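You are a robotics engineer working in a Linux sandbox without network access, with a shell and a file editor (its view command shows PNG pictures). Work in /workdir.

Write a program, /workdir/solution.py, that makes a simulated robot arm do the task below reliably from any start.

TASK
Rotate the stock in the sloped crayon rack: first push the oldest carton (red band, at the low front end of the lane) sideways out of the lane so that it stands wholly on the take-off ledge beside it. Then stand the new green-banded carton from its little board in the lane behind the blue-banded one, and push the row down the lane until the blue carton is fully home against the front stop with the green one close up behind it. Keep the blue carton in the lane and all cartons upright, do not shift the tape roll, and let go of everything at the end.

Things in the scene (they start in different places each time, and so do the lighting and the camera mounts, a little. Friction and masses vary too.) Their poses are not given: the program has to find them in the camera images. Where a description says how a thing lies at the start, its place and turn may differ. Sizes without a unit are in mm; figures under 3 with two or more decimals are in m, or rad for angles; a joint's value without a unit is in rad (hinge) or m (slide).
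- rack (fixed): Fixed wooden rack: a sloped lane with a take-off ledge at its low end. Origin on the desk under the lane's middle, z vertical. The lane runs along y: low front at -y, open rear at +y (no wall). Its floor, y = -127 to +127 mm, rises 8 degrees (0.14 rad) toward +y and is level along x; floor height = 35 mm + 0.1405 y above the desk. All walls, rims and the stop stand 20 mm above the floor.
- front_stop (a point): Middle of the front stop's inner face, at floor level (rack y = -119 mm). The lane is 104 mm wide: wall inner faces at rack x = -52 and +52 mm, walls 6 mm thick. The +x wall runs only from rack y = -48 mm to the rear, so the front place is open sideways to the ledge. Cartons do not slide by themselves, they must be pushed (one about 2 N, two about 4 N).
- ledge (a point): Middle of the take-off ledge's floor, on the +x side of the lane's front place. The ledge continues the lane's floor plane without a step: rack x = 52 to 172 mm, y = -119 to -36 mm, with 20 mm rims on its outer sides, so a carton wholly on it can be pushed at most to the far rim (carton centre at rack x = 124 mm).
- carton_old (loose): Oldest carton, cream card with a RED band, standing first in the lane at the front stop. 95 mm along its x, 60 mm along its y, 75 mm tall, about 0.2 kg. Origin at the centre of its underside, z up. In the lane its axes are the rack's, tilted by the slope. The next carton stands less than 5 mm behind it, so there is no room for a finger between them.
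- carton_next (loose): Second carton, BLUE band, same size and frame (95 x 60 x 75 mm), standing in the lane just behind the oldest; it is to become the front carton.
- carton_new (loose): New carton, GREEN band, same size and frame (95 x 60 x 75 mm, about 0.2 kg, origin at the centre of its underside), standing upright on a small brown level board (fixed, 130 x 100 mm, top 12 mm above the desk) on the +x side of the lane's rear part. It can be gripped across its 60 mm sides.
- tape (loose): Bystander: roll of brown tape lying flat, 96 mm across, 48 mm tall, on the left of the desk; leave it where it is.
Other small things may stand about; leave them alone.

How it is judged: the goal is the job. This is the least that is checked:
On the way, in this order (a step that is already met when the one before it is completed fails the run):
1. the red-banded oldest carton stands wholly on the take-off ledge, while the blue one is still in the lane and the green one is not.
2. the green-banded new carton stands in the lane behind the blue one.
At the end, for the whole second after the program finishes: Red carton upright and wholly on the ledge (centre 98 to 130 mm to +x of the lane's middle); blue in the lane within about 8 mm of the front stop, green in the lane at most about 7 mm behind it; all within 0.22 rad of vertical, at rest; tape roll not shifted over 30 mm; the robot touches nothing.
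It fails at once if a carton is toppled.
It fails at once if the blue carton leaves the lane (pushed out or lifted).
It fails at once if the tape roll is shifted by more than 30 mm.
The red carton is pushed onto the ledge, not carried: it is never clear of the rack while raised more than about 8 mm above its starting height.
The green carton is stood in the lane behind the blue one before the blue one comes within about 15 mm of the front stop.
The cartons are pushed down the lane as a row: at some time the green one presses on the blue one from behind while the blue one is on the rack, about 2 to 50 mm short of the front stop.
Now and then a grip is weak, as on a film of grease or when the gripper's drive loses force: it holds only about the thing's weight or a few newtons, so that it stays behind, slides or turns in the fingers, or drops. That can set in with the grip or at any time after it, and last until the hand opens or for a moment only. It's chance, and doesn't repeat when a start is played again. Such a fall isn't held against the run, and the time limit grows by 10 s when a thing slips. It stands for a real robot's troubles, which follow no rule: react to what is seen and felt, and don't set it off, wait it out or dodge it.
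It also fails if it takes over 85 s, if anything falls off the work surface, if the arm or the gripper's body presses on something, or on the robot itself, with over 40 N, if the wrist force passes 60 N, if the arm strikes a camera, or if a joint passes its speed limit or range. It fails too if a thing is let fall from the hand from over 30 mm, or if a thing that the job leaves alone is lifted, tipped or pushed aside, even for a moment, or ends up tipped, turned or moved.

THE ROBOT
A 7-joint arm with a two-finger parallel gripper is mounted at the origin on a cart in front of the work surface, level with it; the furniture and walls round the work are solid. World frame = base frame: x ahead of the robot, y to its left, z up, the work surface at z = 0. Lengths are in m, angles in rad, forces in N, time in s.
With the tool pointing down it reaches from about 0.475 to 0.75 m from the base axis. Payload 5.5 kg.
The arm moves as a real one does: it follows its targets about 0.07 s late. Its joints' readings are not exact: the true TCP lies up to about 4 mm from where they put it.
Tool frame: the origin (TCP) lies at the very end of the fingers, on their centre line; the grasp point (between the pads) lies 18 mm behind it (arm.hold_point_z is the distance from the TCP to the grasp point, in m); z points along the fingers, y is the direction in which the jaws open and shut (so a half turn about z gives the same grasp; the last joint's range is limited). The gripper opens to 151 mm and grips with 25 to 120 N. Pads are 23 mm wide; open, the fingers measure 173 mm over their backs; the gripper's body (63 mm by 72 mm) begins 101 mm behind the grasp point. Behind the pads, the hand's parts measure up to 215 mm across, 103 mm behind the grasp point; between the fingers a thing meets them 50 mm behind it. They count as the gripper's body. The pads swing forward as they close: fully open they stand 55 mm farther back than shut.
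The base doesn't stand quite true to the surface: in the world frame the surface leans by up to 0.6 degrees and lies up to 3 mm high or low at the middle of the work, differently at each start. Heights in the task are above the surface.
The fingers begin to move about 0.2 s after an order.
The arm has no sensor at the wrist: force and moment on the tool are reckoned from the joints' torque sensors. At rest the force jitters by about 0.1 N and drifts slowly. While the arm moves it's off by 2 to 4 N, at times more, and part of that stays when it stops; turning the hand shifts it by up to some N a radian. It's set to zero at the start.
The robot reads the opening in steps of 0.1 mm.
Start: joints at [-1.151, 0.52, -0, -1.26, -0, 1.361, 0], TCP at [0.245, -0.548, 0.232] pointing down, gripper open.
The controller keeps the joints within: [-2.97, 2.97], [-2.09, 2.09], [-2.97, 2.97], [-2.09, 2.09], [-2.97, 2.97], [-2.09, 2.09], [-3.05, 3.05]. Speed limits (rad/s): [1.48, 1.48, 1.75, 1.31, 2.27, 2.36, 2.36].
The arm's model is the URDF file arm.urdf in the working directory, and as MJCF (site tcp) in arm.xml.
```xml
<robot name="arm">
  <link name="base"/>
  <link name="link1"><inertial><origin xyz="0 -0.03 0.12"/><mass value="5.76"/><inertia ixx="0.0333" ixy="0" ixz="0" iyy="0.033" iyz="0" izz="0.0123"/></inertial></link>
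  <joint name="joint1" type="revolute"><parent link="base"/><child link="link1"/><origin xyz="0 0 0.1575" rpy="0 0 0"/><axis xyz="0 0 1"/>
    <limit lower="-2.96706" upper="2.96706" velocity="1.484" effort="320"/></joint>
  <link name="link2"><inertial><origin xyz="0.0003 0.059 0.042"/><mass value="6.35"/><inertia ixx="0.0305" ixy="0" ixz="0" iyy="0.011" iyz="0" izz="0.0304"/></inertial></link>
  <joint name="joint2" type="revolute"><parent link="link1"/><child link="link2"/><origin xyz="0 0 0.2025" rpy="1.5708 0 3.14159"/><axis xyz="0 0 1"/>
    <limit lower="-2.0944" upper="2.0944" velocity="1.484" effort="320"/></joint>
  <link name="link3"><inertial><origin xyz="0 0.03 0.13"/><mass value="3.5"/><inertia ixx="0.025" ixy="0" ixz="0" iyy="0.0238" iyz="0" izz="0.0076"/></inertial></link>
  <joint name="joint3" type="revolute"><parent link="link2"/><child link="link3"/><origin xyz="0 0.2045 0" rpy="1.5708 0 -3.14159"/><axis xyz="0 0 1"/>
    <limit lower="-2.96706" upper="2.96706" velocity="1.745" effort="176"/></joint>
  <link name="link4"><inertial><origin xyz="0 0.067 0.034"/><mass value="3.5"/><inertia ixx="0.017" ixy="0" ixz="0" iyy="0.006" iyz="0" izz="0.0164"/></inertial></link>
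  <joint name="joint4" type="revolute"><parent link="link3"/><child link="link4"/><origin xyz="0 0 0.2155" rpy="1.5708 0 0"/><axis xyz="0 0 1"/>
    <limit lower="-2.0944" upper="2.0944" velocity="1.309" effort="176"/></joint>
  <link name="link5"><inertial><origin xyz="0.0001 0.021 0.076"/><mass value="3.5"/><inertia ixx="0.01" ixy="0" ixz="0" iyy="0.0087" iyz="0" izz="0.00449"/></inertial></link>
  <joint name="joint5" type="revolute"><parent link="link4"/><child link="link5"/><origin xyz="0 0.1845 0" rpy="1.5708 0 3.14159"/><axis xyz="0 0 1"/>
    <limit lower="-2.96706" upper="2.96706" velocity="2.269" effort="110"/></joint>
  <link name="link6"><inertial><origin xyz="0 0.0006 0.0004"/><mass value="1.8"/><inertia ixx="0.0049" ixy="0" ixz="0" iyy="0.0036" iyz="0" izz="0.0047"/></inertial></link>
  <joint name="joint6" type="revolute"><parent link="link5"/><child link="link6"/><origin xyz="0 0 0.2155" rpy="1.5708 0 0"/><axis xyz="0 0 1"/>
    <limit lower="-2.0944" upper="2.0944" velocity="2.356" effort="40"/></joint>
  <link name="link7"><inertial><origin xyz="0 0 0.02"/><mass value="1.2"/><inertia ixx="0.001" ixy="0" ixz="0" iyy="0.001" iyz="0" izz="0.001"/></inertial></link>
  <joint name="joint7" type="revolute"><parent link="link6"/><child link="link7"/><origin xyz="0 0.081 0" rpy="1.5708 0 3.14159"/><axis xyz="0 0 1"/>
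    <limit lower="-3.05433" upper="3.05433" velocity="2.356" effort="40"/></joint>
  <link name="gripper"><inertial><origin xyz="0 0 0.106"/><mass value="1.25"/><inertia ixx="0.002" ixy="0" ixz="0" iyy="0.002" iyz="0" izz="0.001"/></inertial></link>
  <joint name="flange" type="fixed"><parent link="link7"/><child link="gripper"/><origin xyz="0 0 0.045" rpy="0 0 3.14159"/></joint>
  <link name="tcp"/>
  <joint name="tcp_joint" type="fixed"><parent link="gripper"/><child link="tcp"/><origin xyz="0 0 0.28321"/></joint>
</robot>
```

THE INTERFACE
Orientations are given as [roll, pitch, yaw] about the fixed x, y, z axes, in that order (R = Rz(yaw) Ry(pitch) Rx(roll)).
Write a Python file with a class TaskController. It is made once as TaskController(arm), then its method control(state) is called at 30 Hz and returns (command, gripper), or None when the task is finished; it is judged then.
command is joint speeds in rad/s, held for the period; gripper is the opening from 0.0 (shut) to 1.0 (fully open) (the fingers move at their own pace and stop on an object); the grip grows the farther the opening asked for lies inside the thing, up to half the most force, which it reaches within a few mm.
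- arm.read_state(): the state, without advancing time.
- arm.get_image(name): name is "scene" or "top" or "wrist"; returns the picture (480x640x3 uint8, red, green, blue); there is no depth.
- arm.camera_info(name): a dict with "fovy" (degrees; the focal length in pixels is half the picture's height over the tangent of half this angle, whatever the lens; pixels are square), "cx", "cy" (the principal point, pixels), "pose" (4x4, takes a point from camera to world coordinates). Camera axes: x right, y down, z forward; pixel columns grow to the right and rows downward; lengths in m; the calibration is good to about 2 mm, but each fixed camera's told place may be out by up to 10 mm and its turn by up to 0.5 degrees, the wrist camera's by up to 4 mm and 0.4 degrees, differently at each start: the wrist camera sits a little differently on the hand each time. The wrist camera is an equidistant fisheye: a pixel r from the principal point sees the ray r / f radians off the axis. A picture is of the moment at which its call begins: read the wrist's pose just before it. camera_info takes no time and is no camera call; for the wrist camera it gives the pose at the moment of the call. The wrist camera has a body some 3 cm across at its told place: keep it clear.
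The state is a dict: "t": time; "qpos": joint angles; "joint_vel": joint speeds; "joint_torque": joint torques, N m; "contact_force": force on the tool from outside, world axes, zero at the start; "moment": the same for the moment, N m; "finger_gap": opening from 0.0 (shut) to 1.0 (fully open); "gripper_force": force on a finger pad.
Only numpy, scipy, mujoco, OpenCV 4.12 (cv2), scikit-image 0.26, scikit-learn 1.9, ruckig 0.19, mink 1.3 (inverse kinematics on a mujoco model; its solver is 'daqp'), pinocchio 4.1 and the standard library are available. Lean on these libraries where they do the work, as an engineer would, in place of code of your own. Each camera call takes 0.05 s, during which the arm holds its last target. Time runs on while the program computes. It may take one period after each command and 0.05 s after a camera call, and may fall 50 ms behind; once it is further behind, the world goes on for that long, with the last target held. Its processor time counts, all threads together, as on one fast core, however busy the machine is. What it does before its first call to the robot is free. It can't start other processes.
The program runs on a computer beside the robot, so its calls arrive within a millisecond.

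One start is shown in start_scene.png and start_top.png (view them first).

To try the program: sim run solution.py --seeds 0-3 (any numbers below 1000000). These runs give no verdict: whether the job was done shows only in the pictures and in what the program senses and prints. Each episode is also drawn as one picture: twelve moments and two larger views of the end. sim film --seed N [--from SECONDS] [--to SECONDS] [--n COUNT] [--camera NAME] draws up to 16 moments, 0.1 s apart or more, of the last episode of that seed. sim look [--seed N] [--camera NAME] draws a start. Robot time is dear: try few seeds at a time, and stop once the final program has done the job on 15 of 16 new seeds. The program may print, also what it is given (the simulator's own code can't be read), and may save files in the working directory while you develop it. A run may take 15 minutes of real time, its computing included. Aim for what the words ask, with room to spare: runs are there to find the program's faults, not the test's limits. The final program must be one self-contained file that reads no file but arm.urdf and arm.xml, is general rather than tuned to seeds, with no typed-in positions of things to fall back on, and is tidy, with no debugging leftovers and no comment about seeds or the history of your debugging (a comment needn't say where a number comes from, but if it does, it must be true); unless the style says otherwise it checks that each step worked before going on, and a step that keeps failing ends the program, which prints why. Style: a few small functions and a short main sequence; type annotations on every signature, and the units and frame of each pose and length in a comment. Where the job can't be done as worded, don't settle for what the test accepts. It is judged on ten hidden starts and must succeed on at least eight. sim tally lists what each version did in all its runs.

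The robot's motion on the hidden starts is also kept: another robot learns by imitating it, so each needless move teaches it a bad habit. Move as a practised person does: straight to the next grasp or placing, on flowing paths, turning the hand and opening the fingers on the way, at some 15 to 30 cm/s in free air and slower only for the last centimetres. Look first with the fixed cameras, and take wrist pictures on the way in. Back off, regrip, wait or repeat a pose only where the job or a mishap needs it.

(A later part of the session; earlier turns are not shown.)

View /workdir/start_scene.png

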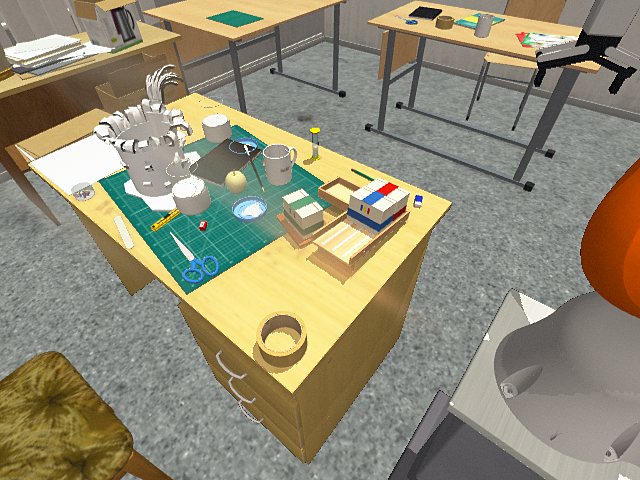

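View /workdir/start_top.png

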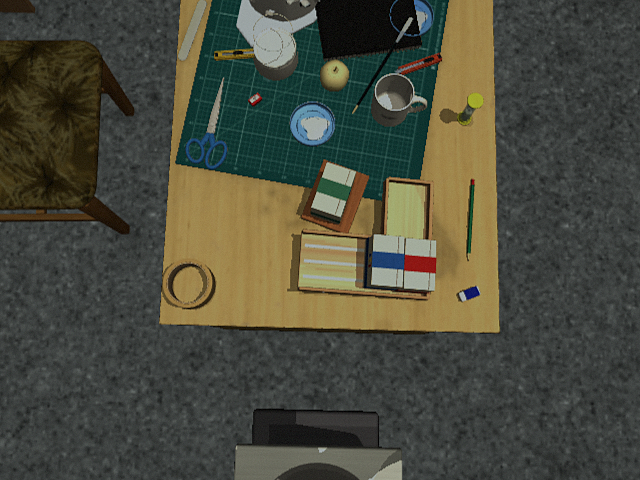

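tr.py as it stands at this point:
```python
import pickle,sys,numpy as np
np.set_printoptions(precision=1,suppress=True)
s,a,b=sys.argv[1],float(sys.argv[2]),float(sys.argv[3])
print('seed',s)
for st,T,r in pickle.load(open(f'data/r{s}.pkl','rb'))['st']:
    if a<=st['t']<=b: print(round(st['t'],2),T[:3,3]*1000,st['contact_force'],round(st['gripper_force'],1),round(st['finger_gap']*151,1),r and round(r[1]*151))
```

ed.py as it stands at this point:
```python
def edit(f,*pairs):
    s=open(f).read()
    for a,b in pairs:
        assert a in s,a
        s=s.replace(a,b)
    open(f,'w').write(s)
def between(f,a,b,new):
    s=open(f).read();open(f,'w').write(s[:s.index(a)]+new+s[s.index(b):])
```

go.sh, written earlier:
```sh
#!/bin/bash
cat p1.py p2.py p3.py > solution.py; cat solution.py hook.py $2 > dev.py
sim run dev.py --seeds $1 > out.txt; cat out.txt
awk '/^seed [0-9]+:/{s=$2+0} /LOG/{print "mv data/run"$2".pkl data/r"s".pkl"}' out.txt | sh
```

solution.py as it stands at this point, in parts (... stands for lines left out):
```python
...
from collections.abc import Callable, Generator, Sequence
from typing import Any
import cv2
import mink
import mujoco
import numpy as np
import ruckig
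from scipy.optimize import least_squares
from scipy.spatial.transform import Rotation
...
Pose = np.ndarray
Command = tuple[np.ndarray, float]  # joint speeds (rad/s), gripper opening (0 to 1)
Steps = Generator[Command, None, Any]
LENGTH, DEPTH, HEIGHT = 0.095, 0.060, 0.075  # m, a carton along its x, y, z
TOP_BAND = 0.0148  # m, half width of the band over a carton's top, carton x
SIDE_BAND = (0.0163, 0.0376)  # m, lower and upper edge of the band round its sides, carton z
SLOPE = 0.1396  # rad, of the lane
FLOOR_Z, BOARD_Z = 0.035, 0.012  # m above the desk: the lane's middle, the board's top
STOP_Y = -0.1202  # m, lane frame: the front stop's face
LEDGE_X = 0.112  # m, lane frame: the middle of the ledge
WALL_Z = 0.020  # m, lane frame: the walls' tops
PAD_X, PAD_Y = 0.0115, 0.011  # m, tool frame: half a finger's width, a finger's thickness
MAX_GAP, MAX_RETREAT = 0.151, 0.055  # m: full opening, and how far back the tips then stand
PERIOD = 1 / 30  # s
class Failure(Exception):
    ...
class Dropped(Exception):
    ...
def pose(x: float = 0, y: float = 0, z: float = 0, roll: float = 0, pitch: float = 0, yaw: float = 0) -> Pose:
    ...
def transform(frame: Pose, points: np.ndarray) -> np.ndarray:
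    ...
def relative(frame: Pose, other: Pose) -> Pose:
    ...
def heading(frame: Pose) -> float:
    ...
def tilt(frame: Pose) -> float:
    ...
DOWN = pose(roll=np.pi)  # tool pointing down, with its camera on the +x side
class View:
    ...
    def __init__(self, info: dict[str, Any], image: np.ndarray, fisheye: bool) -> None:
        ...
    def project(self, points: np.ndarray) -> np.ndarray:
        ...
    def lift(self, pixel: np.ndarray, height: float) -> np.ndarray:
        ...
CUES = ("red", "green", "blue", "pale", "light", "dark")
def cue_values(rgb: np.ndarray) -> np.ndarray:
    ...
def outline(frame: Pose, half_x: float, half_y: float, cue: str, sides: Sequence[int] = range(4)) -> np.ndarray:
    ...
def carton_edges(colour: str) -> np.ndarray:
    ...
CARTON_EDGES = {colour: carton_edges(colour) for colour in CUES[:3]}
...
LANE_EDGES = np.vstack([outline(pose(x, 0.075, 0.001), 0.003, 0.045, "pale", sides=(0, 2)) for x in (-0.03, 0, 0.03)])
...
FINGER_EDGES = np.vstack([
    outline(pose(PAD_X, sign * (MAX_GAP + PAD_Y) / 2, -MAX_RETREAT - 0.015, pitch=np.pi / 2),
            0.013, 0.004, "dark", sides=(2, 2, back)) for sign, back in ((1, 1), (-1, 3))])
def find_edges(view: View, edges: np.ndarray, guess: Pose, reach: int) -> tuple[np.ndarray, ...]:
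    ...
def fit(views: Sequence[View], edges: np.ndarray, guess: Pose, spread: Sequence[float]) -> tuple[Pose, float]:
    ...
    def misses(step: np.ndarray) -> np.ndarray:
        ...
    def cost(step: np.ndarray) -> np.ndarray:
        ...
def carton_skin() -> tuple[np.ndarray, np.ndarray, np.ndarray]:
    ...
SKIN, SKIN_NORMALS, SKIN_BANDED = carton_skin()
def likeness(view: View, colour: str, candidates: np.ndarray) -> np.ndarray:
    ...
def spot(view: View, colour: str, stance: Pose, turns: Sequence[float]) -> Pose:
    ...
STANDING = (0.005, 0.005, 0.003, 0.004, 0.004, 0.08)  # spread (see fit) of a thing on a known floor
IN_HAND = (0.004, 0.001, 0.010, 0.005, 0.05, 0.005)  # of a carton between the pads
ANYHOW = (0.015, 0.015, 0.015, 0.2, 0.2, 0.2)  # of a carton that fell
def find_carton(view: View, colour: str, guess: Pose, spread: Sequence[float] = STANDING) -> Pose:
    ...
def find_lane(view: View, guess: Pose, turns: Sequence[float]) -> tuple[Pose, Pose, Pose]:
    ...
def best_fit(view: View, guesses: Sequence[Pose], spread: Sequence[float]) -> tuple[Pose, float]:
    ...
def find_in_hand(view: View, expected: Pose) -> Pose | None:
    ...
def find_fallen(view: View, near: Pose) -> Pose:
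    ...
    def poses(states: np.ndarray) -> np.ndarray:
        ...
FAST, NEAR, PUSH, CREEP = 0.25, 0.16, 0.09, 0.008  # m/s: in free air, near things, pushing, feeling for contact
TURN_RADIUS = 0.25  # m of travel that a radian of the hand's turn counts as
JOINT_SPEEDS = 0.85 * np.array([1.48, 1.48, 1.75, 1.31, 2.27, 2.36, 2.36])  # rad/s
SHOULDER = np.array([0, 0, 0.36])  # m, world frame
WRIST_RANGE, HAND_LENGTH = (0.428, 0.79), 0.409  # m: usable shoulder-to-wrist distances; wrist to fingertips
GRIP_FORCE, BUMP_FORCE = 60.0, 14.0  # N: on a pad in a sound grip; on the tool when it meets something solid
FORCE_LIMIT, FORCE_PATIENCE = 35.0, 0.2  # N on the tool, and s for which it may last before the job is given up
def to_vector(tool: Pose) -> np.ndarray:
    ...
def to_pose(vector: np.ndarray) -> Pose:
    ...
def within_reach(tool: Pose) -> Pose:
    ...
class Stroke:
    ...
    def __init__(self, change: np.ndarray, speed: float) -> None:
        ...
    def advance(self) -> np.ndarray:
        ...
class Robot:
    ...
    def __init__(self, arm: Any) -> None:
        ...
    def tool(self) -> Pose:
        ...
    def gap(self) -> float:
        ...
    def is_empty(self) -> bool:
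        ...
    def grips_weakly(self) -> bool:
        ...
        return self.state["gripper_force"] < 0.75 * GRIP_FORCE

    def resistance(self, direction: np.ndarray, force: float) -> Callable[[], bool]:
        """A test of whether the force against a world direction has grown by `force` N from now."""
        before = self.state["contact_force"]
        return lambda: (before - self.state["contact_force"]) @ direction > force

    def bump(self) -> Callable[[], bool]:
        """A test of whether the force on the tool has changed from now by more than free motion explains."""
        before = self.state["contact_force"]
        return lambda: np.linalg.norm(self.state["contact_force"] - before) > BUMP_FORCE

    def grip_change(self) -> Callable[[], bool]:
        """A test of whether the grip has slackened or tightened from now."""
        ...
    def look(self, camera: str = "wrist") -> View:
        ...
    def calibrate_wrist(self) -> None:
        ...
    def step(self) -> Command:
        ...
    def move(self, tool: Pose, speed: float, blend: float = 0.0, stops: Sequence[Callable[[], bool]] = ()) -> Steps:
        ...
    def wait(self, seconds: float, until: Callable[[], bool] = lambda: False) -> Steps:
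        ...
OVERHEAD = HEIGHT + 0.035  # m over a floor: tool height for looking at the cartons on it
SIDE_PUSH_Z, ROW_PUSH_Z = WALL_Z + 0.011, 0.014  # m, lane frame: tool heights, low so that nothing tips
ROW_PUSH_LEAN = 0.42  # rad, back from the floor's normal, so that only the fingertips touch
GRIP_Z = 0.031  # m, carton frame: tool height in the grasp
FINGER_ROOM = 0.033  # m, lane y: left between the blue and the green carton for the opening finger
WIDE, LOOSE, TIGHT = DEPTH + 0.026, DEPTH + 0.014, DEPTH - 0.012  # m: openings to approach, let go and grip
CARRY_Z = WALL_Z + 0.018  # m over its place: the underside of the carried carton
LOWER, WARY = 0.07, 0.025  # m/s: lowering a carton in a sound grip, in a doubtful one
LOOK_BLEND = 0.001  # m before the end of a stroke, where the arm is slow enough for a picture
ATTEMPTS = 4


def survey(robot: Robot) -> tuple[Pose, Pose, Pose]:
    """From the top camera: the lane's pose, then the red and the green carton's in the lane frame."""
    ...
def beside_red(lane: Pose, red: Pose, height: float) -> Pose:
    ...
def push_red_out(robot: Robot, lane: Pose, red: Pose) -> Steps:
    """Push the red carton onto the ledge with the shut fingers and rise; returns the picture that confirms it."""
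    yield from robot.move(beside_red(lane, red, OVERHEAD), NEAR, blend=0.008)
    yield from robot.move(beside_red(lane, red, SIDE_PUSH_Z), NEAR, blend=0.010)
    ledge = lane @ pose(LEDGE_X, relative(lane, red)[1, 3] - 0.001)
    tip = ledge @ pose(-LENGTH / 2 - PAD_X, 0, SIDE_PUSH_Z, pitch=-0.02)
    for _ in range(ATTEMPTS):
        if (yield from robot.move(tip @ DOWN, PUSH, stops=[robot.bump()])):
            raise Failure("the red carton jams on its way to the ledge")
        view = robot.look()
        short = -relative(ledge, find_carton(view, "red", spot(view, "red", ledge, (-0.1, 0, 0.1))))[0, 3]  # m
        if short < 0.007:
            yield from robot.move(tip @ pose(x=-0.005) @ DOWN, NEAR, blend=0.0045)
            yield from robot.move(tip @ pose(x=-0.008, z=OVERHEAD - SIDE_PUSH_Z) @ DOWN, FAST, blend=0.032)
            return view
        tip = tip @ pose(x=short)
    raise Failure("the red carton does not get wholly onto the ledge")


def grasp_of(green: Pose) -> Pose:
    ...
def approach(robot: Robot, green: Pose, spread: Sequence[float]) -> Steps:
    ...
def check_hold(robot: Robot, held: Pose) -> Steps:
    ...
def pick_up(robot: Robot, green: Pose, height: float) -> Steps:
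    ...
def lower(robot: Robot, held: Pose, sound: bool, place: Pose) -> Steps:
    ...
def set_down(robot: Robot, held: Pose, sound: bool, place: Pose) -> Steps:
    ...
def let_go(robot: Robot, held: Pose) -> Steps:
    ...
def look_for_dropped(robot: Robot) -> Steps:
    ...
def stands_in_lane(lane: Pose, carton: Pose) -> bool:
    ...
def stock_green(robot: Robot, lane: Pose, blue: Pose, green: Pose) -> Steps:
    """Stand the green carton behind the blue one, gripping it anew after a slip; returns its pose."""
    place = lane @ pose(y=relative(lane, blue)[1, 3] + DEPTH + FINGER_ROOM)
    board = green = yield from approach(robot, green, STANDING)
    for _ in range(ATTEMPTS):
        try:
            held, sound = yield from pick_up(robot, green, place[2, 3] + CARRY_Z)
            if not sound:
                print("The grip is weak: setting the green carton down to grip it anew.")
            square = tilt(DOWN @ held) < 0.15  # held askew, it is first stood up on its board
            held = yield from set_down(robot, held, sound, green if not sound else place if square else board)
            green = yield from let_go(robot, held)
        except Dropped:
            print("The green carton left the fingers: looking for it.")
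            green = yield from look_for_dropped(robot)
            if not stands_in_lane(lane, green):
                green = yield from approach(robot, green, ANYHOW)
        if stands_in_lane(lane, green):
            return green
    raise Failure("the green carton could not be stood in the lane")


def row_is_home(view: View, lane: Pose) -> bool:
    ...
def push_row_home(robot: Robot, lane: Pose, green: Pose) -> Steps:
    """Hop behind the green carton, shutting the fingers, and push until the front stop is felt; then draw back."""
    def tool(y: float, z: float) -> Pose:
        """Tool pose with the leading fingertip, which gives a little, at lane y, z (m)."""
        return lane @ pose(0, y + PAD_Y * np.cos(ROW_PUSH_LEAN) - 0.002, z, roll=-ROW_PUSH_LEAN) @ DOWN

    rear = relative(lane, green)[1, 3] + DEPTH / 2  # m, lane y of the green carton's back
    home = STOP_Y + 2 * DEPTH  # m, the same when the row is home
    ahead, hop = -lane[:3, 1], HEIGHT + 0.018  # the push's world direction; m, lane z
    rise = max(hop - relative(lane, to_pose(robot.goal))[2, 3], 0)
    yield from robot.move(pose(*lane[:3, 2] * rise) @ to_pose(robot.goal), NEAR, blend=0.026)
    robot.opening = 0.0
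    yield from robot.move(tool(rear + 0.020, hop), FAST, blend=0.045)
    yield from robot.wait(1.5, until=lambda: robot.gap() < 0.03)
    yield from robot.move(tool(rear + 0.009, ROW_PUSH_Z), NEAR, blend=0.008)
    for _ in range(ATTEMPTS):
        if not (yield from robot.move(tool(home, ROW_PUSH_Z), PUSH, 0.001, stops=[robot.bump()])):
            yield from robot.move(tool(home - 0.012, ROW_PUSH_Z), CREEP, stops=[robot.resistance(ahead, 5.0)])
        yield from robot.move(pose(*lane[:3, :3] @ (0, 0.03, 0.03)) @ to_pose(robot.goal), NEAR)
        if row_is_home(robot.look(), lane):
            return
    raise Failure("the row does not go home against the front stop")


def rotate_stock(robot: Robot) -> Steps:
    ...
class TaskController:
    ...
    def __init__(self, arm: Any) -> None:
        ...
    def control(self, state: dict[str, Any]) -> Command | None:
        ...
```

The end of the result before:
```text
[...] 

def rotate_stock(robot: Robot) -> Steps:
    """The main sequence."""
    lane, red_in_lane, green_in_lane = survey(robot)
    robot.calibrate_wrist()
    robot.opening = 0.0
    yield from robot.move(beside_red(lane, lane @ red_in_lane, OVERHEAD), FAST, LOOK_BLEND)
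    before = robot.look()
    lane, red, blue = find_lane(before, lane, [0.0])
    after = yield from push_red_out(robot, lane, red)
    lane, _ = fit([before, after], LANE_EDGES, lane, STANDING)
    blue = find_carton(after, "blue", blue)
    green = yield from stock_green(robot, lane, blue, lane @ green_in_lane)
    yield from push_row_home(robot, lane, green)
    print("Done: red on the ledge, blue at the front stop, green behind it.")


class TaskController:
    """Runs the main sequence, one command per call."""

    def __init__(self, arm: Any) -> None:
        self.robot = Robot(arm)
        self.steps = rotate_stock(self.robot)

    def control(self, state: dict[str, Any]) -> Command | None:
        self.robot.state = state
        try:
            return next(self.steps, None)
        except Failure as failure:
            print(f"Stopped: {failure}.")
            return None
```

```bash
cd /workdir; sim run solution.py --seeds 100-107 | grep -v 'printed'; sim run solution.py --seeds 108-115 | grep -v printed
```

```text
seed 100: ran (16.22 s)
  peaks (forces smoothed over 0.04 s; joint_speed as a share of its limit): {'wrist_N': 11.69, 'joint_speed': 0.79}
    Done: red on the ledge, blue at the front stop, green behind it.
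seed 101: ran (16.15 s)
  peaks (forces smoothed over 0.04 s; joint_speed as a share of its limit): {'wrist_N': 11.99, 'joint_speed': 0.72}
    Done: red on the ledge, blue at the front stop, green behind it.
seed 102: ran (16.38 s)
  peaks (forces smoothed over 0.04 s; joint_speed as a share of its limit): {'wrist_N': 14.15, 'joint_speed': 0.73}
    Done: red on the ledge, blue at the front stop, green behind it.
seed 103: ran (16.08 s)
  peaks (forces smoothed over 0.04 s; joint_speed as a share of its limit): {'wrist_N': 15.24, 'joint_speed': 0.75}
    Done: red on the ledge, blue at the front stop, green behind it.
seed 104: ran (15.85 s)
  peaks (forces smoothed over 0.04 s; joint_speed as a share of its limit): {'wrist_N': 10.06, 'joint_speed': 0.76}
    Done: red on the ledge, blue at the front stop, green behind it.
seed 105: ran (18.45 s)
  peaks (forces smoothed over 0.04 s; joint_speed as a share of its limit): {'wrist_N': 10.55, 'joint_speed': 0.71}
    The grip is weak: setting the green carton down to grip it anew.
    Done: red on the ledge, blue at the front stop, green behind it.
seed 106: ran (15.85 s)
  peaks (forces smoothed over 0.04 s; joint_speed as a share of its limit): {'wrist_N': 12.35, 'joint_speed': 0.7}
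    Done: red on the ledge, blue at the front stop, green behind it.
seed 107: ran (16.32 s)
  peaks (forces smoothed over 0.04 s; joint_speed as a share of its limit): {'wrist_N': 9.96, 'joint_speed': 0.71}
    Done: red on the ledge, blue at the front stop, green behind it.
seed 100 drawn, picture: /workdir/pics/film_50_100.png
seed 101 drawn, picture: /workdir/pics/film_50_101.png
seed 102 drawn, picture: /workdir/pics/film_50_102.png
seed 103 drawn, picture: /workdir/pics/film_50_103.png
seed 104 drawn, picture: /workdir/pics/film_50_104.png
seed 105 drawn, picture: /workdir/pics/film_50_105.png
seed 106 drawn, picture: /workdir/pics/film_50_106.png
seed 107 drawn, picture: /workdir/pics/film_50_107.png
8 run
seed 108: ran (16.28 s)
  peaks (forces smoothed over 0.04 s; joint_speed as a share of its limit): {'wrist_N': 11.64, 'joint_speed': 0.77}
    Done: red on the ledge, blue at the front stop, green behind it.
seed 109: ran (16.42 s)
  peaks (forces smoothed over 0.04 s; joint_speed as a share of its limit): {'wrist_N': 11.14, 'joint_speed': 0.73}
    Done: red on the ledge, blue at the front stop, green behind it.
seed 110: ran (16.25 s)
  peaks (forces smoothed over 0.04 s; joint_speed as a share of its limit): {'wrist_N': 15.95, 'joint_speed': 0.71}
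    Done: red on the ledge, blue at the front stop, green behind it.
seed 111: ran (5.02 s)
  peaks (forces smoothed over 0.04 s; joint_speed as a share of its limit): {'wrist_N': 7.48, 'joint_speed': 0.41}
    Stopped: the red carton jams on its way to the ledge.
seed 112: ran (16.35 s)
  peaks (forces smoothed over 0.04 s; joint_speed as a share of its limit): {'wrist_N': 16.12, 'joint_speed': 0.73}
    Done: red on the ledge, blue at the front stop, green behind it.
seed 113: ran (16.15 s)
  peaks (forces smoothed over 0.04 s; joint_speed as a share of its limit): {'wrist_N': 10.42, 'joint_speed': 0.73}
    Done: red on the ledge, blue at the front stop, green behind it.
seed 114: ran (16.08 s)
  peaks (forces smoothed over 0.04 s; joint_speed as a share of its limit): {'wrist_N': 10.07, 'joint_speed': 0.7}
    Done: red on the ledge, blue at the front stop, green behind it.
seed 115: ran (15.98 s)
  peaks (forces smoothed over 0.04 s; joint_speed as a share of its limit): {'wrist_N': 15.52, 'joint_speed': 0.72}
    Done: red on the ledge, blue at the front stop, green behind it.
seed 108 drawn, picture: /workdir/pics/film_58_108.png
seed 109 drawn, picture: /workdir/pics/film_58_109.png
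seed 110 drawn, picture: /workdir/pics/film_58_110.png
seed 111 drawn, picture: /workdir/pics/film_58_111.png
seed 112 drawn, picture: /workdir/pics/film_58_112.png
seed 113 drawn, picture: /workdir/pics/film_58_113.png
seed 114 drawn, picture: /workdir/pics/film_58_114.png
seed 115 drawn, picture: /workdir/pics/film_58_115.png
8 run
```

```bash
cd /workdir; sim film --seed 111 --from 3.0 --to 4.1 --n 12 --camera wrist | tee f.txt; cp $(grep -o '/workdir/pics/.*png' f.txt) pics/a.png; ./go.sh 111 | grep -v inl; python3 tr.py 111 3.3 4.0
python3 - <<'E'
import pickle,glob,numpy as np
o=[]
for f in sorted(glob.glob('data/r[0-9]*.pkl')):
    L=pickle.load(open(f,'rb'));a,b=L['views'][2][3],(L['views'][3][3] if len(L['views'])>3 else 9)
    F=np.array([x[0]['contact_force'] for x in L['st'] if a+.5<x[0]['t']<b]);o.append(round(np.linalg.norm(F-F[0],axis=1).max(),1))
print(np.array(o))
E
```

View /workdir/pics/a.png

```text
picture: /workdir/pics/part_0_111.png
seed 111: ran (5.02 s)
  peaks (forces smoothed over 0.04 s; joint_speed as a share of its limit): {'wrist_N': 7.48, 'joint_speed': 0.41}
  printed:
    Stopped: the red carton jams on its way to the ledge.
    LOG 13113 supports [0.6, 0.95, 1.0, 1.0, 1.0, 0.79, 1.0, 1.0]
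seed 111 drawn, picture: /workdir/pics/film_59_111.png
1 run
seed 111
3.32 [ 424.6 -119.3   64.3] [-1.1  0.6 -1.2] 0.0 0.0 0
3.35 [ 424.7 -118.9   61.5] [-1.5  0.8 -0.6] 0.0 0.0 0
3.38 [ 425.1 -118.6   59.5] [-2.1  1.3 -0.2] 0.0 0.0 0
3.42 [ 425.8 -118.3   58.2] [-2.9  1.4 -0. ] 0.0 0.0 0
3.45 [ 427.3 -118.1   57.5] [-3.1  1.5  0.3] 0.0 0.0 0
3.48 [ 429.3 -117.9   57.2] [-2.   1.6  0.7] 0.0 0.0 0
3.52 [ 431.9 -117.7   57.1] [-1.2  1.2  1.1] 0.0 0.0 0
3.55 [ 434.8 -117.5   57.1] [-1.5  0.8  1. ] 0.0 0.0 0
3.58 [ 437.7 -117.2   57. ] [-0.6  1.   1. ] 0.0 0.0 0
3.62 [ 440.7 -117.    57.1] [-1.4  0.7  0.5] 0.0 0.0 0
3.65 [ 443.7 -116.8   57.1] [-1.7  0.3  0.6] 0.0 0.0 0
3.68 [ 446.6 -116.5   57.1] [-2.4 -0.2  1.3] 1.2 0.0 0
3.72 [ 449.2 -116.2   57.1] [-16.7  -0.5   3.5] 0.8 -0.0 None
[ 2.7  4.6 16.7  4.8  4.4  2.5  4.9  3.3  4.5  3.9  6.7  2.6  5.1  3.5
  4.3  4.4  4.   3.8  4.9  4.8  3.2  3.1  4.2  3.1  4.7]
```

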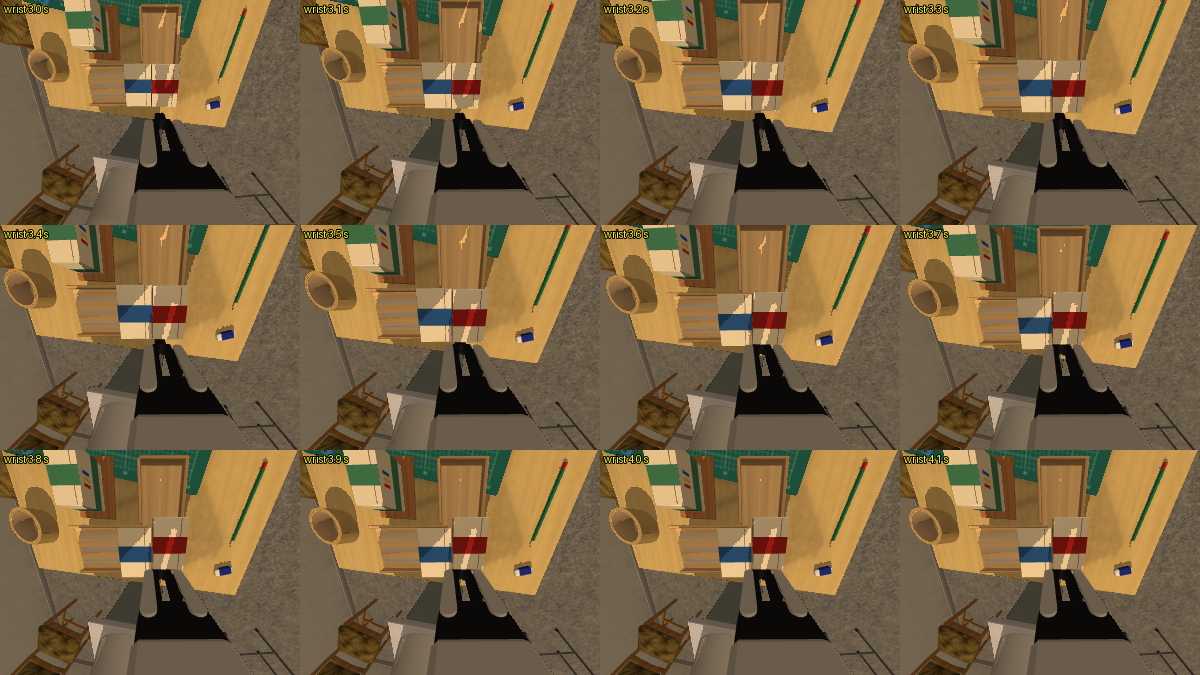

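```bash
cd /workdir; python3 - <<'E'
from ed import *
edit('p2.py',('''    def bump(self) -> Callable[[], bool]:
        """A test of whether the force on the tool has changed from now by more than free motion explains."""''','''    def bump(self, force: float = BUMP_FORCE) -> Callable[[], bool]:
        """A test of whether the force on the tool has changed by `force` N from now, in any direction."""'''),('before) > BUMP_FORCE','before) > force'))
edit('p3.py',('''        if (yield from robot.move(tip @ DOWN, PUSH, stops=[robot.bump()])):
            raise Failure("the red carton jams on its way to the ledge")
''','''        if (yield from robot.move(tip @ DOWN, WARY if attempt else PUSH, stops=[robot.bump(JAM_FORCE)])):
            yield from robot.move(pose(*lane[:3, 0] * -0.003) @ to_pose(robot.goal), NEAR)
            continue
'''),('''    for _ in range(ATTEMPTS):
        if (yield from robot.move(tip''','''    for attempt in range(ATTEMPTS):
        if (yield from robot.move(tip'''),
('PUSH, 0.001, stops=[robot.bump()]','PUSH, 0.001, stops=[robot.bump(JAM_FORCE)]'),
('# m/s: lowering a carton in a sound grip, in a doubtful one','# m/s: lowering a carton; moving one after a slip or a jam\nJAM_FORCE = 24.0  # N: a push that meets this much is stuck'))
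E
cat p1.py p2.py p3.py > solution.py; sim run solution.py --seeds 111 | grep -v 'printed\|drawn';  sim run solution.py --seeds 200-207 | grep -v 'printed\|drawn'; sim run solution.py --seeds 208-215 | grep -v 'printed\|drawn'
python3 -c "
import cv2,glob,numpy as np
I=[cv2.imread(sorted(glob.glob(f'pics/film_*_{s}.png'))[-1])[675:] for s in range(200,216)]
I=[np.hstack([i[20:300,220:500],i[110:390,800:1080]]) for i in I]
cv2.imwrite('pics/a.png',np.vstack([np.hstack(I[k:k+4]) for k in range(0,16,4)]))"
```

View /workdir/pics/a.png

```text
seed 111: ran (8.62 s)
  peaks (forces smoothed over 0.04 s; joint_speed as a share of its limit): {'wrist_N': 38.1, 'joint_speed': 0.41}
    Stopped: there is no room for the fingers beside the green carton.
1 run
seed 200: ran (16.28 s)
  peaks (forces smoothed over 0.04 s; joint_speed as a share of its limit): {'wrist_N': 15.99, 'joint_speed': 0.68}
    Done: red on the ledge, blue at the front stop, green behind it.
seed 201: ran (15.92 s)
  peaks (forces smoothed over 0.04 s; joint_speed as a share of its limit): {'wrist_N': 12.54, 'joint_speed': 0.74}
    Done: red on the ledge, blue at the front stop, green behind it.
seed 202: ran (16.02 s)
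  peaks (forces smoothed over 0.04 s; joint_speed as a share of its limit): {'wrist_N': 13.08, 'joint_speed': 0.7}
    Done: red on the ledge, blue at the front stop, green behind it.
seed 203: ran (16.18 s)
  peaks (forces smoothed over 0.04 s; joint_speed as a share of its limit): {'wrist_N': 18.44, 'joint_speed': 0.67}
    Done: red on the ledge, blue at the front stop, green behind it.
seed 204: ran (16.12 s)
  peaks (forces smoothed over 0.04 s; joint_speed as a share of its limit): {'wrist_N': 11.25, 'joint_speed': 0.7}
    Done: red on the ledge, blue at the front stop, green behind it.
seed 205: ran (16.02 s)
  peaks (forces smoothed over 0.04 s; joint_speed as a share of its limit): {'wrist_N': 16.06, 'joint_speed': 0.77}
    Done: red on the ledge, blue at the front stop, green behind it.
seed 206: ran (16.12 s)
  peaks (forces smoothed over 0.04 s; joint_speed as a share of its limit): {'wrist_N': 11.17, 'joint_speed': 0.77}
    Done: red on the ledge, blue at the front stop, green behind it.
seed 207: ran (18.78 s)
  peaks (forces smoothed over 0.04 s; joint_speed as a share of its limit): {'wrist_N': 9.69, 'joint_speed': 0.73}
    The grip is weak: setting the green carton down to grip it anew.
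    Done: red on the ledge, blue at the front stop, green behind it.
8 run
seed 208: ran (16.22 s)
  peaks (forces smoothed over 0.04 s; joint_speed as a share of its limit): {'wrist_N': 15.43, 'joint_speed': 0.8}
    Done: red on the ledge, blue at the front stop, green behind it.
seed 209: ran (16.42 s)
  peaks (forces smoothed over 0.04 s; joint_speed as a share of its limit): {'wrist_N': 16.49, 'joint_speed': 0.78}
    Done: red on the ledge, blue at the front stop, green behind it.
seed 210: ran (16.28 s)
  peaks (forces smoothed over 0.04 s; joint_speed as a share of its limit): {'wrist_N': 17.74, 'joint_speed': 0.7}
    Done: red on the ledge, blue at the front stop, green behind it.
seed 211: ran (15.65 s)
  peaks (forces smoothed over 0.04 s; joint_speed as a share of its limit): {'wrist_N': 14.68, 'joint_speed': 0.71}
    Done: red on the ledge, blue at the front stop, green behind it.
seed 212: ran (16.05 s)
  peaks (forces smoothed over 0.04 s; joint_speed as a share of its limit): {'wrist_N': 14.87, 'joint_speed': 0.72}
    Done: red on the ledge, blue at the front stop, green behind it.
seed 213: ran (16.32 s)
  peaks (forces smoothed over 0.04 s; joint_speed as a share of its limit): {'wrist_N': 16.06, 'joint_speed': 0.76}
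    Done: red on the ledge, blue at the front stop, green behind it.
seed 214: ran (15.98 s)
  peaks (forces smoothed over 0.04 s; joint_speed as a share of its limit): {'wrist_N': 11.74, 'joint_speed': 0.76}
    Done: red on the ledge, blue at the front stop, green behind it.
seed 215: ran (15.72 s)
  peaks (forces smoothed over 0.04 s; joint_speed as a share of its limit): {'wrist_N': 10.49, 'joint_speed': 0.71}
    Done: red on the ledge, blue at the front stop, green behind it.
8 run
```

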